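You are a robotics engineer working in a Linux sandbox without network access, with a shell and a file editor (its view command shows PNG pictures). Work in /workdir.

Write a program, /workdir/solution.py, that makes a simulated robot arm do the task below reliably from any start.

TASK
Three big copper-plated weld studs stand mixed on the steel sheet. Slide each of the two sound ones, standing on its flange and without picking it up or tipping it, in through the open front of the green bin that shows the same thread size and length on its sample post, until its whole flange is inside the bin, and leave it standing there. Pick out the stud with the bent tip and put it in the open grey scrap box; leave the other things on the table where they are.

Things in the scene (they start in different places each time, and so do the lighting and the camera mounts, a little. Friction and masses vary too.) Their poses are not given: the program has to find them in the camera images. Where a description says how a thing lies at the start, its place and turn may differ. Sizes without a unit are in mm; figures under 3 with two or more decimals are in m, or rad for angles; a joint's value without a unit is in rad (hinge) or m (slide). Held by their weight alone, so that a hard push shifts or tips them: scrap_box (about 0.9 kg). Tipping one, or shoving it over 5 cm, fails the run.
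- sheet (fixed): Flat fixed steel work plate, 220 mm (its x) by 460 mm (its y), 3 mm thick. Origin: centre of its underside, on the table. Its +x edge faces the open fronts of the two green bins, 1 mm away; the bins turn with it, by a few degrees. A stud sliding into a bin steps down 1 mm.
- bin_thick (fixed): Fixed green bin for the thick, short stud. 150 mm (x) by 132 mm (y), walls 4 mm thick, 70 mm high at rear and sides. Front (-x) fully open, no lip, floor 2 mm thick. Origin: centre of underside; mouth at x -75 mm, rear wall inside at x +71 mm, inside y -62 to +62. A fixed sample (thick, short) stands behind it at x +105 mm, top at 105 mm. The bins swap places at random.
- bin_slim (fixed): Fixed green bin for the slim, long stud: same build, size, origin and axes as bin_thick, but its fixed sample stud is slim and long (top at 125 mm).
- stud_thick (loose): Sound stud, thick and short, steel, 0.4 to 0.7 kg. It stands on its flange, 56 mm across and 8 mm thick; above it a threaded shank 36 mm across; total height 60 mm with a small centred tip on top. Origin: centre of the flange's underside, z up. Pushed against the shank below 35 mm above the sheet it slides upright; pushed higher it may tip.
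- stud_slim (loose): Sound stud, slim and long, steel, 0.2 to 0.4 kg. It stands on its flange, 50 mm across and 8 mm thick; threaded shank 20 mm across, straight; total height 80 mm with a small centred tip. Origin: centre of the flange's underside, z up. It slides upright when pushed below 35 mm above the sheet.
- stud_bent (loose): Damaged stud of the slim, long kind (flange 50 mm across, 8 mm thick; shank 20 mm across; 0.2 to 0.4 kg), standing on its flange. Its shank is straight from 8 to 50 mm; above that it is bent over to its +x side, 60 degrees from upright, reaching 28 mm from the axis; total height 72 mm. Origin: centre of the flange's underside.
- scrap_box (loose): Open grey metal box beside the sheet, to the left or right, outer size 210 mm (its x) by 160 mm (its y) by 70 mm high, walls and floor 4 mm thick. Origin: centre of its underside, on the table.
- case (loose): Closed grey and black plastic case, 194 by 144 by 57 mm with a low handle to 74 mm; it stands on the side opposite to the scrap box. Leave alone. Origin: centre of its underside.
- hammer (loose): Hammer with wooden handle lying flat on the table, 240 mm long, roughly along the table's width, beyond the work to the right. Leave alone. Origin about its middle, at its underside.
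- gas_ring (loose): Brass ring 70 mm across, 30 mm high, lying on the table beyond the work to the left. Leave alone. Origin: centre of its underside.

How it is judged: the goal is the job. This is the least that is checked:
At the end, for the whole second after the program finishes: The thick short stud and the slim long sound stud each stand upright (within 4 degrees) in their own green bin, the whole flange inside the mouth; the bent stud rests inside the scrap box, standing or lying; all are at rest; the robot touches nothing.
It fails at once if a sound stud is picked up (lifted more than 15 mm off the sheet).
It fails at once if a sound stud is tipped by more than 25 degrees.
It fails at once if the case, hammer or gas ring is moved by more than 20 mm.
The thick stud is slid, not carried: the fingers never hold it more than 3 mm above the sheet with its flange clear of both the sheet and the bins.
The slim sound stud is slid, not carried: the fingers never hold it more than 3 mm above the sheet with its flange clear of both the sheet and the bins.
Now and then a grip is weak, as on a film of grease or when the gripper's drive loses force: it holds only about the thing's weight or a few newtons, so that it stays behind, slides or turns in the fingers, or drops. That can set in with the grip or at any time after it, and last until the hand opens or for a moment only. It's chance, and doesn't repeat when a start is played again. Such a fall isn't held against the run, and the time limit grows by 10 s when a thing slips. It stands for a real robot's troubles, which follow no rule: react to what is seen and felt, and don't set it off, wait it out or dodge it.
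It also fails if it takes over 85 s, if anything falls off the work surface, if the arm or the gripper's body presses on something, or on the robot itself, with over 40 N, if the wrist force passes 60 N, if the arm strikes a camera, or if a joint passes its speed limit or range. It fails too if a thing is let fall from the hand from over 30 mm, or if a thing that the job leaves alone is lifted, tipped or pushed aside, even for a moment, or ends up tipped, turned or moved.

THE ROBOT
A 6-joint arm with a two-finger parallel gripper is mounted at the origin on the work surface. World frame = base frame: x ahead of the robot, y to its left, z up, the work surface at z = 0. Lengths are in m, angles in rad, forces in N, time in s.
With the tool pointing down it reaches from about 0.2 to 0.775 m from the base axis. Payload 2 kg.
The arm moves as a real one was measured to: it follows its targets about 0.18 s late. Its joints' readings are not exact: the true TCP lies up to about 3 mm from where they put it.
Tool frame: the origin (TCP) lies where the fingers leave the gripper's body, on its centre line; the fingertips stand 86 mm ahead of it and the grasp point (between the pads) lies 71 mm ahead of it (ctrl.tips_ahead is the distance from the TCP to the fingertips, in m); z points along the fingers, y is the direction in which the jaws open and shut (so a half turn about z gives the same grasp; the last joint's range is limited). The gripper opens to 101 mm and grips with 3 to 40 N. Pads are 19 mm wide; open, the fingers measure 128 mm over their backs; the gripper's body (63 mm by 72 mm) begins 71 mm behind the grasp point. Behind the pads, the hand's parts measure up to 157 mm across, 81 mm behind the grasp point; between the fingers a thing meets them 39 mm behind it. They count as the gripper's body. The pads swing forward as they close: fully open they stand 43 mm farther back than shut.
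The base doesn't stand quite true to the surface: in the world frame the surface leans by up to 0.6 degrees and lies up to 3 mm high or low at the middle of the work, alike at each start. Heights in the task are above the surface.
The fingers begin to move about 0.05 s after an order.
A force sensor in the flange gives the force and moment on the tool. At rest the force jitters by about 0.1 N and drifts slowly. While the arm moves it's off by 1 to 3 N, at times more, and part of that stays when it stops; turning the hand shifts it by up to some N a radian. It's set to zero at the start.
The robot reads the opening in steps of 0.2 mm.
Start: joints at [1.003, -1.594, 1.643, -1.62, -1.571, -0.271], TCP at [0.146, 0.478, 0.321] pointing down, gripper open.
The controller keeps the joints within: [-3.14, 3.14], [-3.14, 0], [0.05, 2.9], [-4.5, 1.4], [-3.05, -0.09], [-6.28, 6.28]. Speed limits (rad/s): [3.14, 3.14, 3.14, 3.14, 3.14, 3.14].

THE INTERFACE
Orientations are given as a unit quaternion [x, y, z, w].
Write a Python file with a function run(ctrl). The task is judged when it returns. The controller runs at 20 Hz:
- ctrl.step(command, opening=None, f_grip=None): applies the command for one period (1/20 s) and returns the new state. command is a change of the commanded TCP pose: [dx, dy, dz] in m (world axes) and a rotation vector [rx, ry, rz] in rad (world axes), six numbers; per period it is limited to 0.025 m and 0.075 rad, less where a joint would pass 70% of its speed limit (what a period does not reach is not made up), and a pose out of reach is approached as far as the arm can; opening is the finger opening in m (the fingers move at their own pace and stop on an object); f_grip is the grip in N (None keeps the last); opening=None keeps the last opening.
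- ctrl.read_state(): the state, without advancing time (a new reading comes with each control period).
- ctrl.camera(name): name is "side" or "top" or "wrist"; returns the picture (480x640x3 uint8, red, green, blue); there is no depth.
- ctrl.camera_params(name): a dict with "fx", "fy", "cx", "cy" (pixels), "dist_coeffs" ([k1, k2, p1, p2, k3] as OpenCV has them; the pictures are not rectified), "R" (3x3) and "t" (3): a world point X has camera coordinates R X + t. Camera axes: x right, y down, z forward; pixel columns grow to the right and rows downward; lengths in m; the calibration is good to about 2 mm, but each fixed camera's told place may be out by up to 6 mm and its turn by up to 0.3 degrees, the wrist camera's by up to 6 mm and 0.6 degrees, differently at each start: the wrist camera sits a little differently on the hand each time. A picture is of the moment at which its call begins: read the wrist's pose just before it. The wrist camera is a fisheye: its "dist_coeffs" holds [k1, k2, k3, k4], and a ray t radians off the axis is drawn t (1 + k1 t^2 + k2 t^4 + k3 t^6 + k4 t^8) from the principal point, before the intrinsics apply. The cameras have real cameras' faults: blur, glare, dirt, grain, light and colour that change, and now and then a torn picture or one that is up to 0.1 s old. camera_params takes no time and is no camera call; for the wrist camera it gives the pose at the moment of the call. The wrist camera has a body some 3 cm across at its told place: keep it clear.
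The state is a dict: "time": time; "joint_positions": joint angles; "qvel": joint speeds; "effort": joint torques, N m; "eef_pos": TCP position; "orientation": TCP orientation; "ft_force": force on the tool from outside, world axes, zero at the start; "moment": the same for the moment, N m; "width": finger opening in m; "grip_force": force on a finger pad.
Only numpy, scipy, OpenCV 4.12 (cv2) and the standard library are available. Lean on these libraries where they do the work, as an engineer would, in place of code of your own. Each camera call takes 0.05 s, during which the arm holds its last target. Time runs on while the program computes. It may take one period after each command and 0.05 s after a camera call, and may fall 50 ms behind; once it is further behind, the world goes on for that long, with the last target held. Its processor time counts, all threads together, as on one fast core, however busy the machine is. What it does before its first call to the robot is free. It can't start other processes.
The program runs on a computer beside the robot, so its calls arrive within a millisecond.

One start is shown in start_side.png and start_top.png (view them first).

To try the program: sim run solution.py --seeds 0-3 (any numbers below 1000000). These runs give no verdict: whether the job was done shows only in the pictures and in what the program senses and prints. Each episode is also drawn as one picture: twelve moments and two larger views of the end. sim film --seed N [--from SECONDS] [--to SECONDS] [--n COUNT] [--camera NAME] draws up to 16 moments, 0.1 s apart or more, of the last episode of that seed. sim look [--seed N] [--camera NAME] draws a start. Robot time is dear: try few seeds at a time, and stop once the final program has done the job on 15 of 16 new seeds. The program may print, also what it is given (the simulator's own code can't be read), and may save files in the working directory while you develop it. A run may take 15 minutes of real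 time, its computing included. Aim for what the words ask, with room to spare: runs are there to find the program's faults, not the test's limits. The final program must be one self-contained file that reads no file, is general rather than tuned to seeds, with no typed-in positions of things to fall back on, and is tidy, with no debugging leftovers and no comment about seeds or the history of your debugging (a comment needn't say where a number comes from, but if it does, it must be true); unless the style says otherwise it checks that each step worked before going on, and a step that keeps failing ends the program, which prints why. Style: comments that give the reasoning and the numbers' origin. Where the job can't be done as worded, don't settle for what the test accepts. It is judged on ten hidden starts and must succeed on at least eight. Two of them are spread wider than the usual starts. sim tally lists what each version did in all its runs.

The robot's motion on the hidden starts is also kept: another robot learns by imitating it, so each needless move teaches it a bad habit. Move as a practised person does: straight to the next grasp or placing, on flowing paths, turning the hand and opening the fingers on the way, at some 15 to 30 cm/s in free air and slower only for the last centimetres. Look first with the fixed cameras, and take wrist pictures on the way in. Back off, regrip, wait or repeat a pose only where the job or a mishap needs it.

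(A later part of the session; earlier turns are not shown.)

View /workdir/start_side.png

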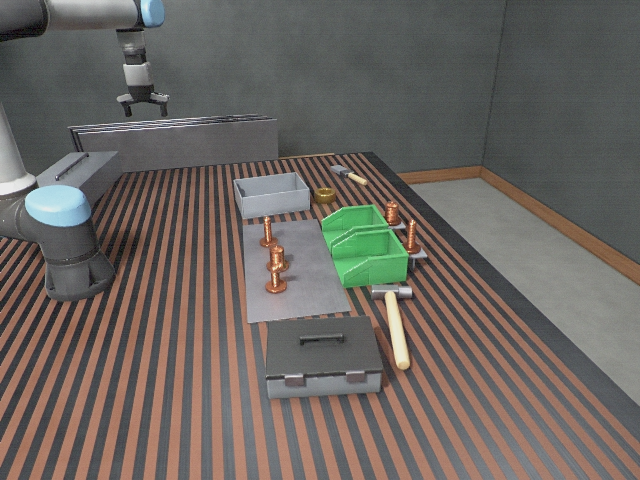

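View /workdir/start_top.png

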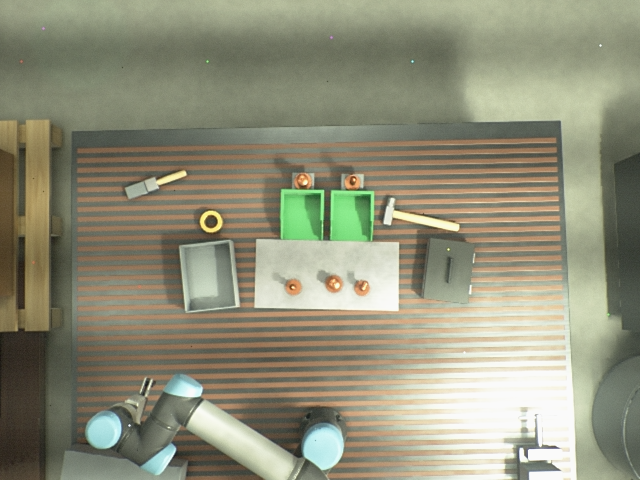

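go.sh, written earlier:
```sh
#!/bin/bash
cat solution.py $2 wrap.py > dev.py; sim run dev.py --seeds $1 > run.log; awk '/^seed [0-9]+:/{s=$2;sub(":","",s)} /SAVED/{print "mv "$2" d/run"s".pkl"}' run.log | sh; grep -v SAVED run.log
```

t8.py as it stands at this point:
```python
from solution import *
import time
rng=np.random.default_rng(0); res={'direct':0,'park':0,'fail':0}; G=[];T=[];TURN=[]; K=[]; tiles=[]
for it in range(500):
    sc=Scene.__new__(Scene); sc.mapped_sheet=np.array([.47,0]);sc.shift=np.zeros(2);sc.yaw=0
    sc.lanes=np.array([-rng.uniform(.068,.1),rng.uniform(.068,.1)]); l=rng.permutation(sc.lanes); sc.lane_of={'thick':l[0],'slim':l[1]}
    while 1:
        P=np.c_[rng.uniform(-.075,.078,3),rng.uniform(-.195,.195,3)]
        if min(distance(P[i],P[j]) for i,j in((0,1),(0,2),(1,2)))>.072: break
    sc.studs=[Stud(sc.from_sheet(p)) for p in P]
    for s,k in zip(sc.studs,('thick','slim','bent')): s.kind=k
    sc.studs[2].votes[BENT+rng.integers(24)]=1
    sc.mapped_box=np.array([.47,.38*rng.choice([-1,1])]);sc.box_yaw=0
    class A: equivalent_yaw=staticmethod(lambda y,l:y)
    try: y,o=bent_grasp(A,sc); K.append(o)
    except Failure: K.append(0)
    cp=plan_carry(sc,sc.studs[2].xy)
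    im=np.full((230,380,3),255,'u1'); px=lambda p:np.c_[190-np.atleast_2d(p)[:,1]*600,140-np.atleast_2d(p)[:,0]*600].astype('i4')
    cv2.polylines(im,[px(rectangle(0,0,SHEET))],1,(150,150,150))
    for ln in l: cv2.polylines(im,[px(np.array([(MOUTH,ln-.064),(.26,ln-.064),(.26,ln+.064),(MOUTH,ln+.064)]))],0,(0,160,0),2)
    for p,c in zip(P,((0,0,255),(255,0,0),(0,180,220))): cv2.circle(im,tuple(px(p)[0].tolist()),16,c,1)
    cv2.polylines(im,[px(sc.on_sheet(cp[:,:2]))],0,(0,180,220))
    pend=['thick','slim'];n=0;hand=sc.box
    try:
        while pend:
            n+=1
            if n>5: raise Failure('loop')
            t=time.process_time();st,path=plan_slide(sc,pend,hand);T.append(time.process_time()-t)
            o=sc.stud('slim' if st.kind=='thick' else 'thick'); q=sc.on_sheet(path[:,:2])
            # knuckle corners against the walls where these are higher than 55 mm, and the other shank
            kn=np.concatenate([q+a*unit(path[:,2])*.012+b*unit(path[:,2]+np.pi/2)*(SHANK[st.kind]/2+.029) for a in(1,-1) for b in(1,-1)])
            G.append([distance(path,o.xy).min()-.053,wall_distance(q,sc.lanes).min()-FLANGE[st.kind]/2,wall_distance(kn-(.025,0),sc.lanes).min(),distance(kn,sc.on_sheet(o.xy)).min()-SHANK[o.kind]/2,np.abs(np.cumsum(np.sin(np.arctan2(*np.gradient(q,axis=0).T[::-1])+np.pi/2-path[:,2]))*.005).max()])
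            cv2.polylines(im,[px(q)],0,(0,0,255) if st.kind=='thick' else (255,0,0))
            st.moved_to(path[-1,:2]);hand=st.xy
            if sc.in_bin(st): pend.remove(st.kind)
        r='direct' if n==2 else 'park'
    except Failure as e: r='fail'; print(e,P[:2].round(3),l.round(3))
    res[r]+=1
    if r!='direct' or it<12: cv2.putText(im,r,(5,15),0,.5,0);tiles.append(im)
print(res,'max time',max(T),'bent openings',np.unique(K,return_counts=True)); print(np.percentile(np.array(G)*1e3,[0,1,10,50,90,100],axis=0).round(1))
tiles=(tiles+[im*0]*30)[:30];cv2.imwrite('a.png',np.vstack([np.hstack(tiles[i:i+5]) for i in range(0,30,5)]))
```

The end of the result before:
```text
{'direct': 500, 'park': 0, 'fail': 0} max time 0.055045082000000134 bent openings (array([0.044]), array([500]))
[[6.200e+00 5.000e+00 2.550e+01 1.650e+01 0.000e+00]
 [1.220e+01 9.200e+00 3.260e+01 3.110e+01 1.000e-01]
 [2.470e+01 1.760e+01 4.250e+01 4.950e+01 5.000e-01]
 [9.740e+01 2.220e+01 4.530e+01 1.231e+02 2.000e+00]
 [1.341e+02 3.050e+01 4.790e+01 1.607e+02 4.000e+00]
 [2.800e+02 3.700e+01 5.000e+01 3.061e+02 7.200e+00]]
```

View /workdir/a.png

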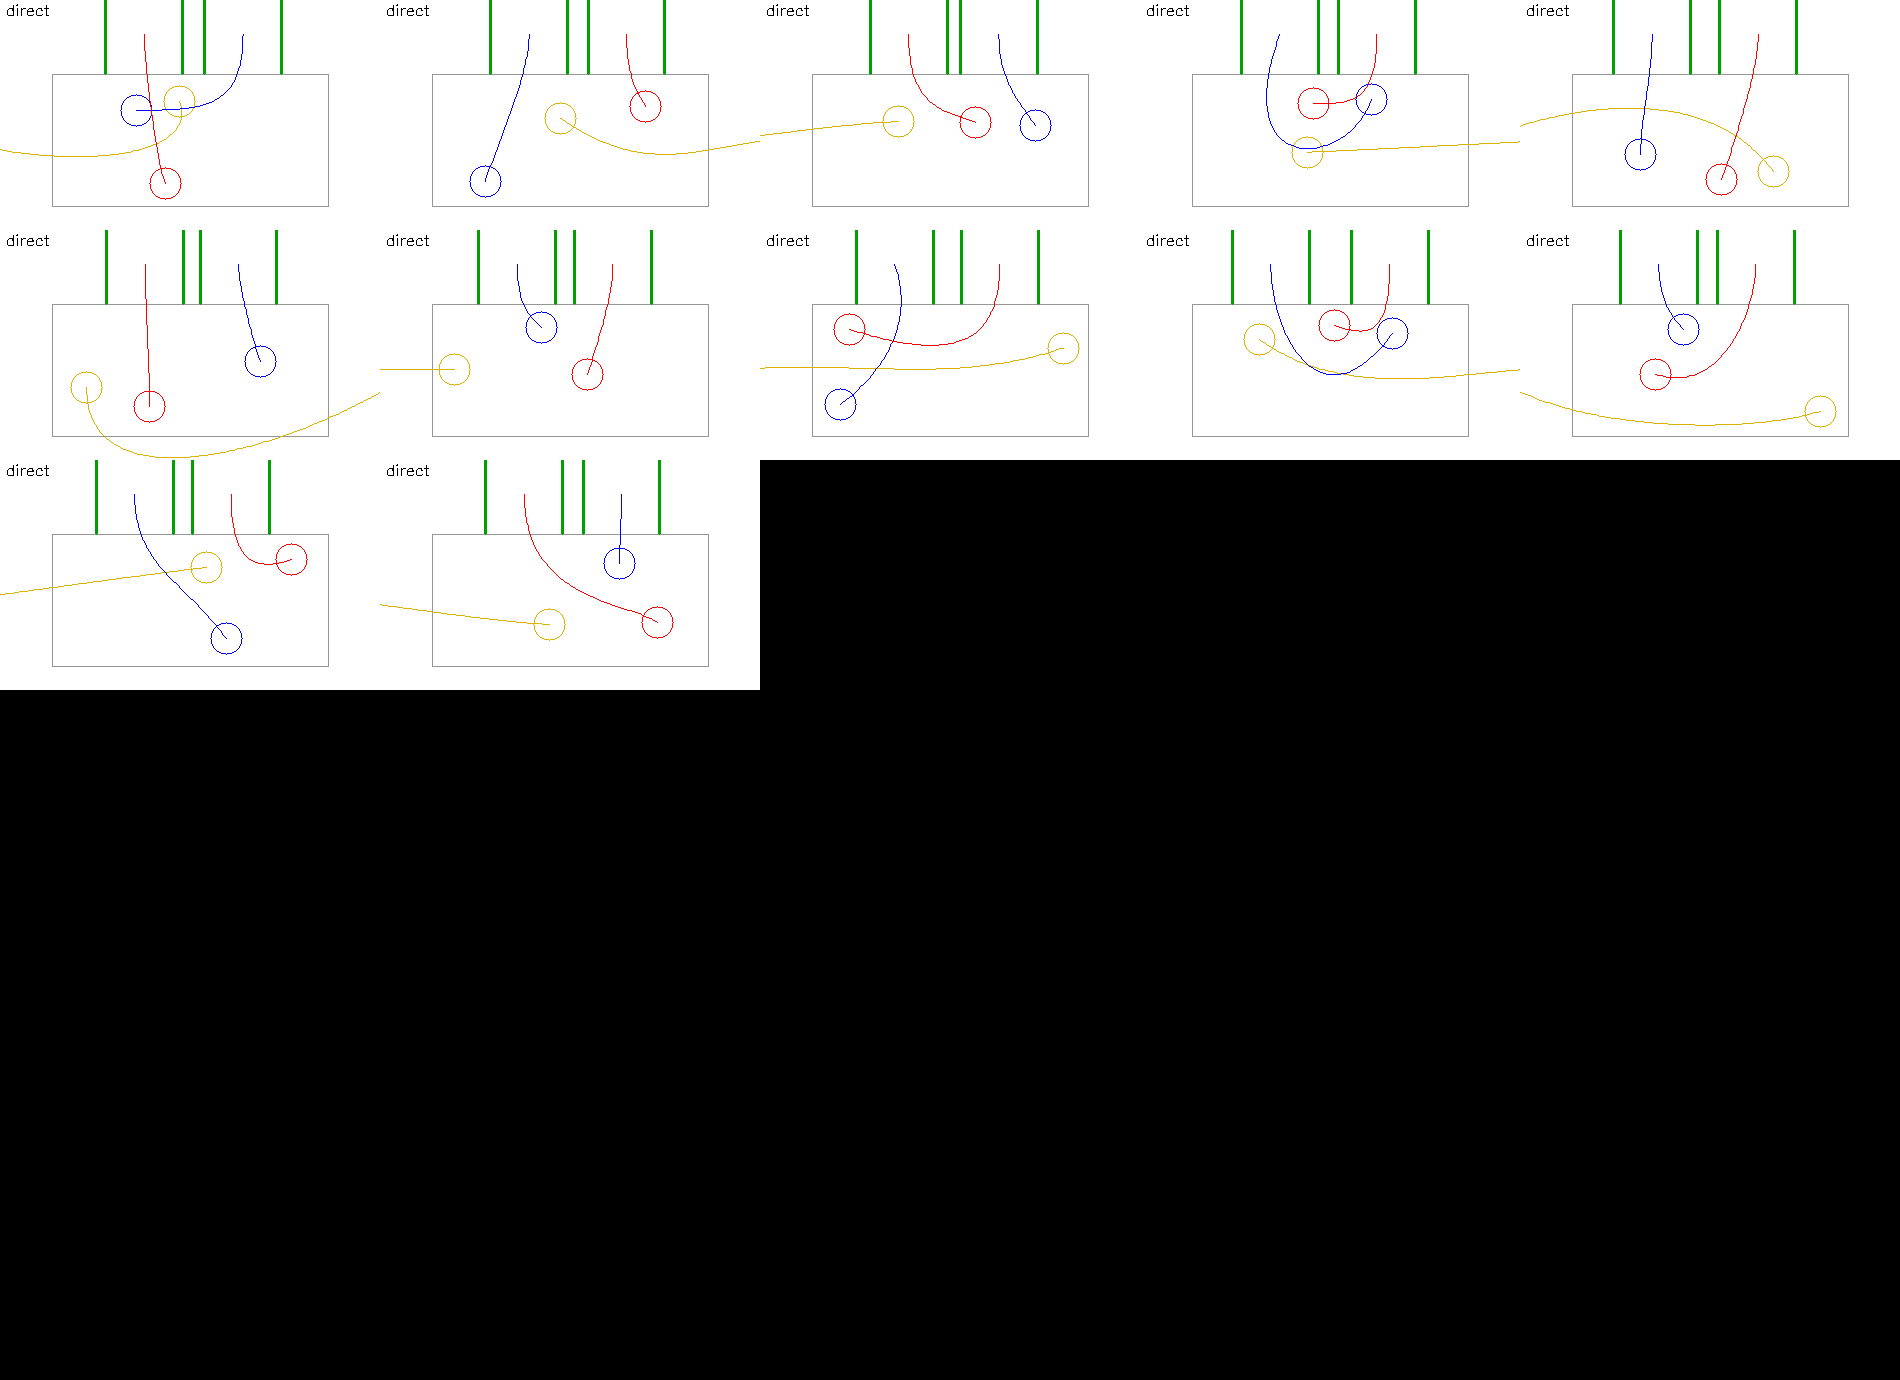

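```bash
cd /workdir; sed -e 's/range(500)/range(60)/' -e 's/^        if min(distance/        P[:2]=np.c_[rng.uniform(.04,.075,2),l[::-1]+rng.uniform(-.03,.03,2)]\n        if min(distance/' t8.py > t9.py; python3 t9.py
cat > hook.py <<'E'

_ti=Scene.__init__
def _init(s,top,side):
    _ti(s,top,side); global MODE
    MODE=MODES['%.5f'%(-top.t[0])]
    if MODE[0]=='swap':
        b,sl=s.stud('bent'),s.stud('slim'); b.votes[BENT:FALLEN]=b.votes[SLIM]; sl.votes[BENT:FALLEN]=sl.votes[SLIM]+MODE[1]; s.assign_kinds(); print('SWAPPED',s.stud('bent') is sl)
Scene.__init__=_init
def HOOK(c,opening,grip):
    if not c.log or MODE[0]=='swap': return opening,grip
    s=c.log[-1][2]
    if not hasattr(c,'h'): c.h={'p':None,'n':0}
    h=c.h
    if h['p'] is None and s['grip_force']>5 and grip==(SLIDE_GRIP if MODE[0]=='slide' else CARRY_GRIP): h['p']=s['eef_pos'].copy()
    if h['p'] is not None and h['n']<MODE[3]:
        d=s['eef_pos']-h['p']
        if h['n'] or (np.hypot(*d[:2])>=MODE[1] and d[2]>=MODE[2]):
            if not h['n']: print('FAULT',round(s['time'],2),d.round(3)); h['w']=s['width']+MODE[4]
            h['n']+=1; return h['w'],grip
    return opening,grip
E
python3 - <<'E'
import pickle
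m={3:('swap',.05),1:('swap',.3),0:('slide',.08,-1,6,.03),2:('sag',0,.002,3,.004),4:('drop',0,.06,4,.016)}
open('hook.py','a').write('MODES=%r\n'%{'%.5f'%(-pickle.load(open('d/run%d.pkl'%k,'rb'))['pics'][0][2]['t'][0]):v for k,v in m.items()})
E
./go.sh 0-4 hook.py
```

View /workdir/a.png

```text
{'direct': 21, 'park': 39, 'fail': 0} max time 0.042858198000000236 bent openings (array([0.044]), array([60]))
[[  6.2   5.9  27.4  23.    0. ]
 [  8.3   8.3  30.2  24.9   0. ]
 [ 13.5  12.8  38.   33.4   0. ]
 [ 54.1  22.6  45.3  77.7   2.8]
 [114.5  46.5  61.1 142.    4.5]
 [135.7  63.3  82.8 166.7   6.8]]
seed 0: ran (25.55 s, 0.1 s of it while the program computed)
  peaks (forces smoothed over 0.04 s; joint_speed as a share of its limit): {'wrist_N': 7.11, 'joint_speed': 0.42}
  printed:
    4.70 reach_for (True, 'bent', [0.024, 0.017], 'n', 5, 'spread', [0.4, 1.4], 'yaw', 28, 'shape', 16, 'cal', 24, 'bentvote', [-0.49, 0.97])
    8.10 carry_to_box (True, 0.0194)
    10.95 reach_for (True, 'thick', [0.026, 0.115], 'n', 5, 'spread', [0.1, 1.2], 'yaw', -3, 'shape', 0, 'cal', 24, 'bentvote', [-0.49, 0.97])
    FAULT 12.25 [ 0.001 -0.081 -0.   ]
    12.40 slide (None, 0.0471, 285)
    12.90 in_bin thick [-72.   85.9] 2
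    14.15 reach_for (True, 'thick', [0.039, 0.013], 'n', 5, 'spread', [0.8, 0.9], 'yaw', 23, 'shape', 0, 'cal', 24, 'bentvote', [-0.49, 0.97])
    16.65 slide (None, 0.0355, 185)
    17.25 in_bin thick [64.1  0.4] 2
    19.85 reach_for (True, 'slim', [0.02, -0.131], 'n', 5, 'spread', [0.6, 0.9], 'yaw', 173, 'shape', 1, 'cal', 24, 'bentvote', [-0.49, 0.97])
    23.10 slide (None, 0.0194, 315)
    23.65 in_bin slim [62.8  1.4] 2
    done: the bent stud is in the scrap box and both sound studs stand in their bins
    held 1.3/0.74 1.4/0.73 1.3/0.74 1.2/0.74 1.8/0.76 1.3/0.68 1.5/0.63
seed 1: ran (23.7 s, 0.15 s of it while the program computed)
  peaks (forces smoothed over 0.04 s; joint_speed as a share of its limit): {'wrist_N': 7.07, 'joint_speed': 0.44}
  printed:
    SWAPPED True
    7.43 reach_for (True, 'bent', [-0.021, -0.103], 'n', 5, 'spread', [0.1, 0.5], 'yaw', -29, 'shape', 12, 'cal', 25, 'bentvote', [1.88, -0.66])
    7.43 reach_for (True, 'bent', [-0.021, -0.103], 'n', 5, 'spread', [0.1, 0.5], 'yaw', -29, 'shape', 12, 'cal', 25, 'bentvote', [1.88, -0.66])
    10.33 carry_to_box (True, 0.0198)
    13.68 reach_for (True, 'thick', [0.046, -0.018], 'n', 5, 'spread', [1.2, 0.4], 'yaw', 27, 'shape', 0, 'cal', 25, 'bentvote', [1.88, -0.66])
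    15.98 slide (None, 0.0355, 170)
    16.53 in_bin thick [63.8 -1. ] 2
    18.88 reach_for (True, 'slim', [-0.013, 0.121], 'n', 5, 'spread', [0.5, 0.2], 'yaw', 77, 'shape', 1, 'cal', 25, 'bentvote', [1.88, -0.66])
    21.23 slide (None, 0.0194, 205)
    21.73 in_bin slim [64.7  0.2] 1
    done: the bent stud is in the scrap box and both sound studs stand in their bins
    held 1.0/0.62 0.5/0.68 0.5/0.69 0.3/0.65 1.1/0.69
seed 2: ran (27.78 s, 0.23 s of it while the program computed)
  peaks (forces smoothed over 0.04 s; joint_speed as a share of its limit): {'wrist_N': 6.66, 'joint_speed': 0.45}
  printed:
    3.87 reach_for (True, 'bent', [0.025, 0.06], 'n', 5, 'spread', [0.1, 0.4], 'yaw', 125, 'shape', 10, 'cal', 20, 'bentvote', [1.74, -0.25])
    FAULT 4.57 [-0.    -0.001  0.004]
    5.72 carry_to_box (False, -0.0)
    the bent stud slipped or was missed
    looking for the bent stud
    8.18 find_again (array([0.474, 0.14 ]), 10, np.float64(0.1))
    10.23 reach_for (True, 'bent', [0.029, 0.057], 'n', 5, 'spread', [0.5, 0.2], 'yaw', 116, 'shape', 10, 'cal', 24, 'bentvote', [-6.22, -0.25])
    13.83 carry_to_box (True, 0.0214)
    17.18 reach_for (True, 'thick', [-0.024, -0.009], 'n', 5, 'spread', [0.8, 0.7], 'yaw', 52, 'shape', 0, 'cal', 24, 'bentvote', [-6.22, -0.25])
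    19.63 slide (None, 0.0355, 220)
    20.18 in_bin thick [65.   0.8] 2
    22.73 reach_for (True, 'slim', [-0.061, 0.122], 'n', 5, 'spread', [0.5, 0.7], 'yaw', 70, 'shape', 1, 'cal', 24, 'bentvote', [-6.22, -0.25])
    25.38 slide (None, 0.0196, 245)
    25.88 in_bin slim [66.2  0.3] 1
    done: the bent stud is in the scrap box and both sound studs stand in their bins
    held 2.0/0.52 1.5/0.52 3.2/0.52 19.9/0.22 2.4/0.53 1.8/0.53 1.8/0.54 1.8/0.53 2.6/0.53 2.7/0.54 2.7/0.53 2.6/0.42
seed 3: ran (19.95 s, 0.1 s of it while the program computed)
  peaks (forces smoothed over 0.04 s; joint_speed as a share of its limit): {'wrist_N': 8.46, 'joint_speed': 0.47}
  printed:
    SWAPPED True
    4.25 reach_for (True, 'bent', [0.04, 0.181], 'n', 5, 'spread', [0.9, 0.2], 'yaw', 134, 'shape', 23, 'cal', 18, 'bentvote', [-0.02, 0.81])
    6.90 carry_to_box (True, 0.0196)
    9.95 reach_for (True, 'slim', [0.024, 0.059], 'n', 5, 'spread', [0.6, 0.4], 'yaw', 106, 'shape', 1, 'cal', 24, 'bentvote', [-0.02, 0.81])
    12.05 slide (None, 0.0194, 160)
    12.60 in_bin slim [64.8 -0.8] 2
    15.05 reach_for (True, 'thick', [0.001, -0.182], 'n', 5, 'spread', [0.7, 0.3], 'yaw', 142, 'shape', 0, 'cal', 24, 'bentvote', [-0.02, 0.81])
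    17.45 slide (None, 0.0355, 215)
    18.00 in_bin thick [63.9 -1.6] 2
    done: the bent stud is in the scrap box and both sound studs stand in their bins
    held 1.3/0.74 1.3/0.75 1.2/0.75 1.3/0.73
seed 4: ran (28.8 s, 0.2 s of it while the program computed)
  peaks (forces smoothed over 0.04 s; joint_speed as a share of its limit): {'wrist_N': 9.42, 'joint_speed': 0.38}
  printed:
    3.70 reach_for (True, 'bent', [0.031, 0.034], 'n', 5, 'spread', [0.9, 0.3], 'yaw', 29, 'shape', 16, 'cal', 21, 'bentvote', [-0.2, 0.85])
    FAULT 5.4 [-0.088  0.175  0.066]
    6.00 carry_to_box (np.False_, 0.0052)
    the bent stud slipped or was missed
    looking for the bent stud
    8.60 find_again (array([0.377, 0.334]), 66, np.float64(0.71))
    10.85 reach_for (True, 'bent', [-0.074, 0.216], 'n', 5, 'spread', [0.5, 0.9], 'yaw', 66, 'shape', 66, 'cal', 25, 'bentvote', [-0.2, -10.29])
    13.65 carry_to_box (True, 0.0192)
    16.75 reach_for (True, 'thick', [0.025, 0.14], 'n', 5, 'spread', [1.1, 0.2], 'yaw', -2, 'shape', 0, 'cal', 25, 'bentvote', [-0.2, -10.29])
    19.95 slide (None, 0.0355, 315)
    20.55 in_bin thick [64.2 -0.4] 2
    23.35 reach_for (True, 'slim', [0.026, -0.11], 'n', 5, 'spread', [0.6, 0.1], 'yaw', -5, 'shape', 1, 'cal', 25, 'bentvote', [-0.2, -10.29])
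    26.40 slide (None, 0.0194, 285)
    26.90 in_bin slim [63.3  0.3] 1
    done: the bent stud is in the scrap box and both sound studs stand in their bins
    held 1.9/0.66 1.8/0.65 1.8/0.66 1.8/0.66 1.7/0.66 1.9/0.57
seed 0 drawn, picture: /workdir/pics/film_52_0.png
seed 1 drawn, picture: /workdir/pics/film_52_1.png
seed 2 drawn, picture: /workdir/pics/film_52_2.png
seed 3 drawn, picture: /workdir/pics/film_52_3.png
seed 4 drawn, picture: /workdir/pics/film_52_4.png
5 run
```

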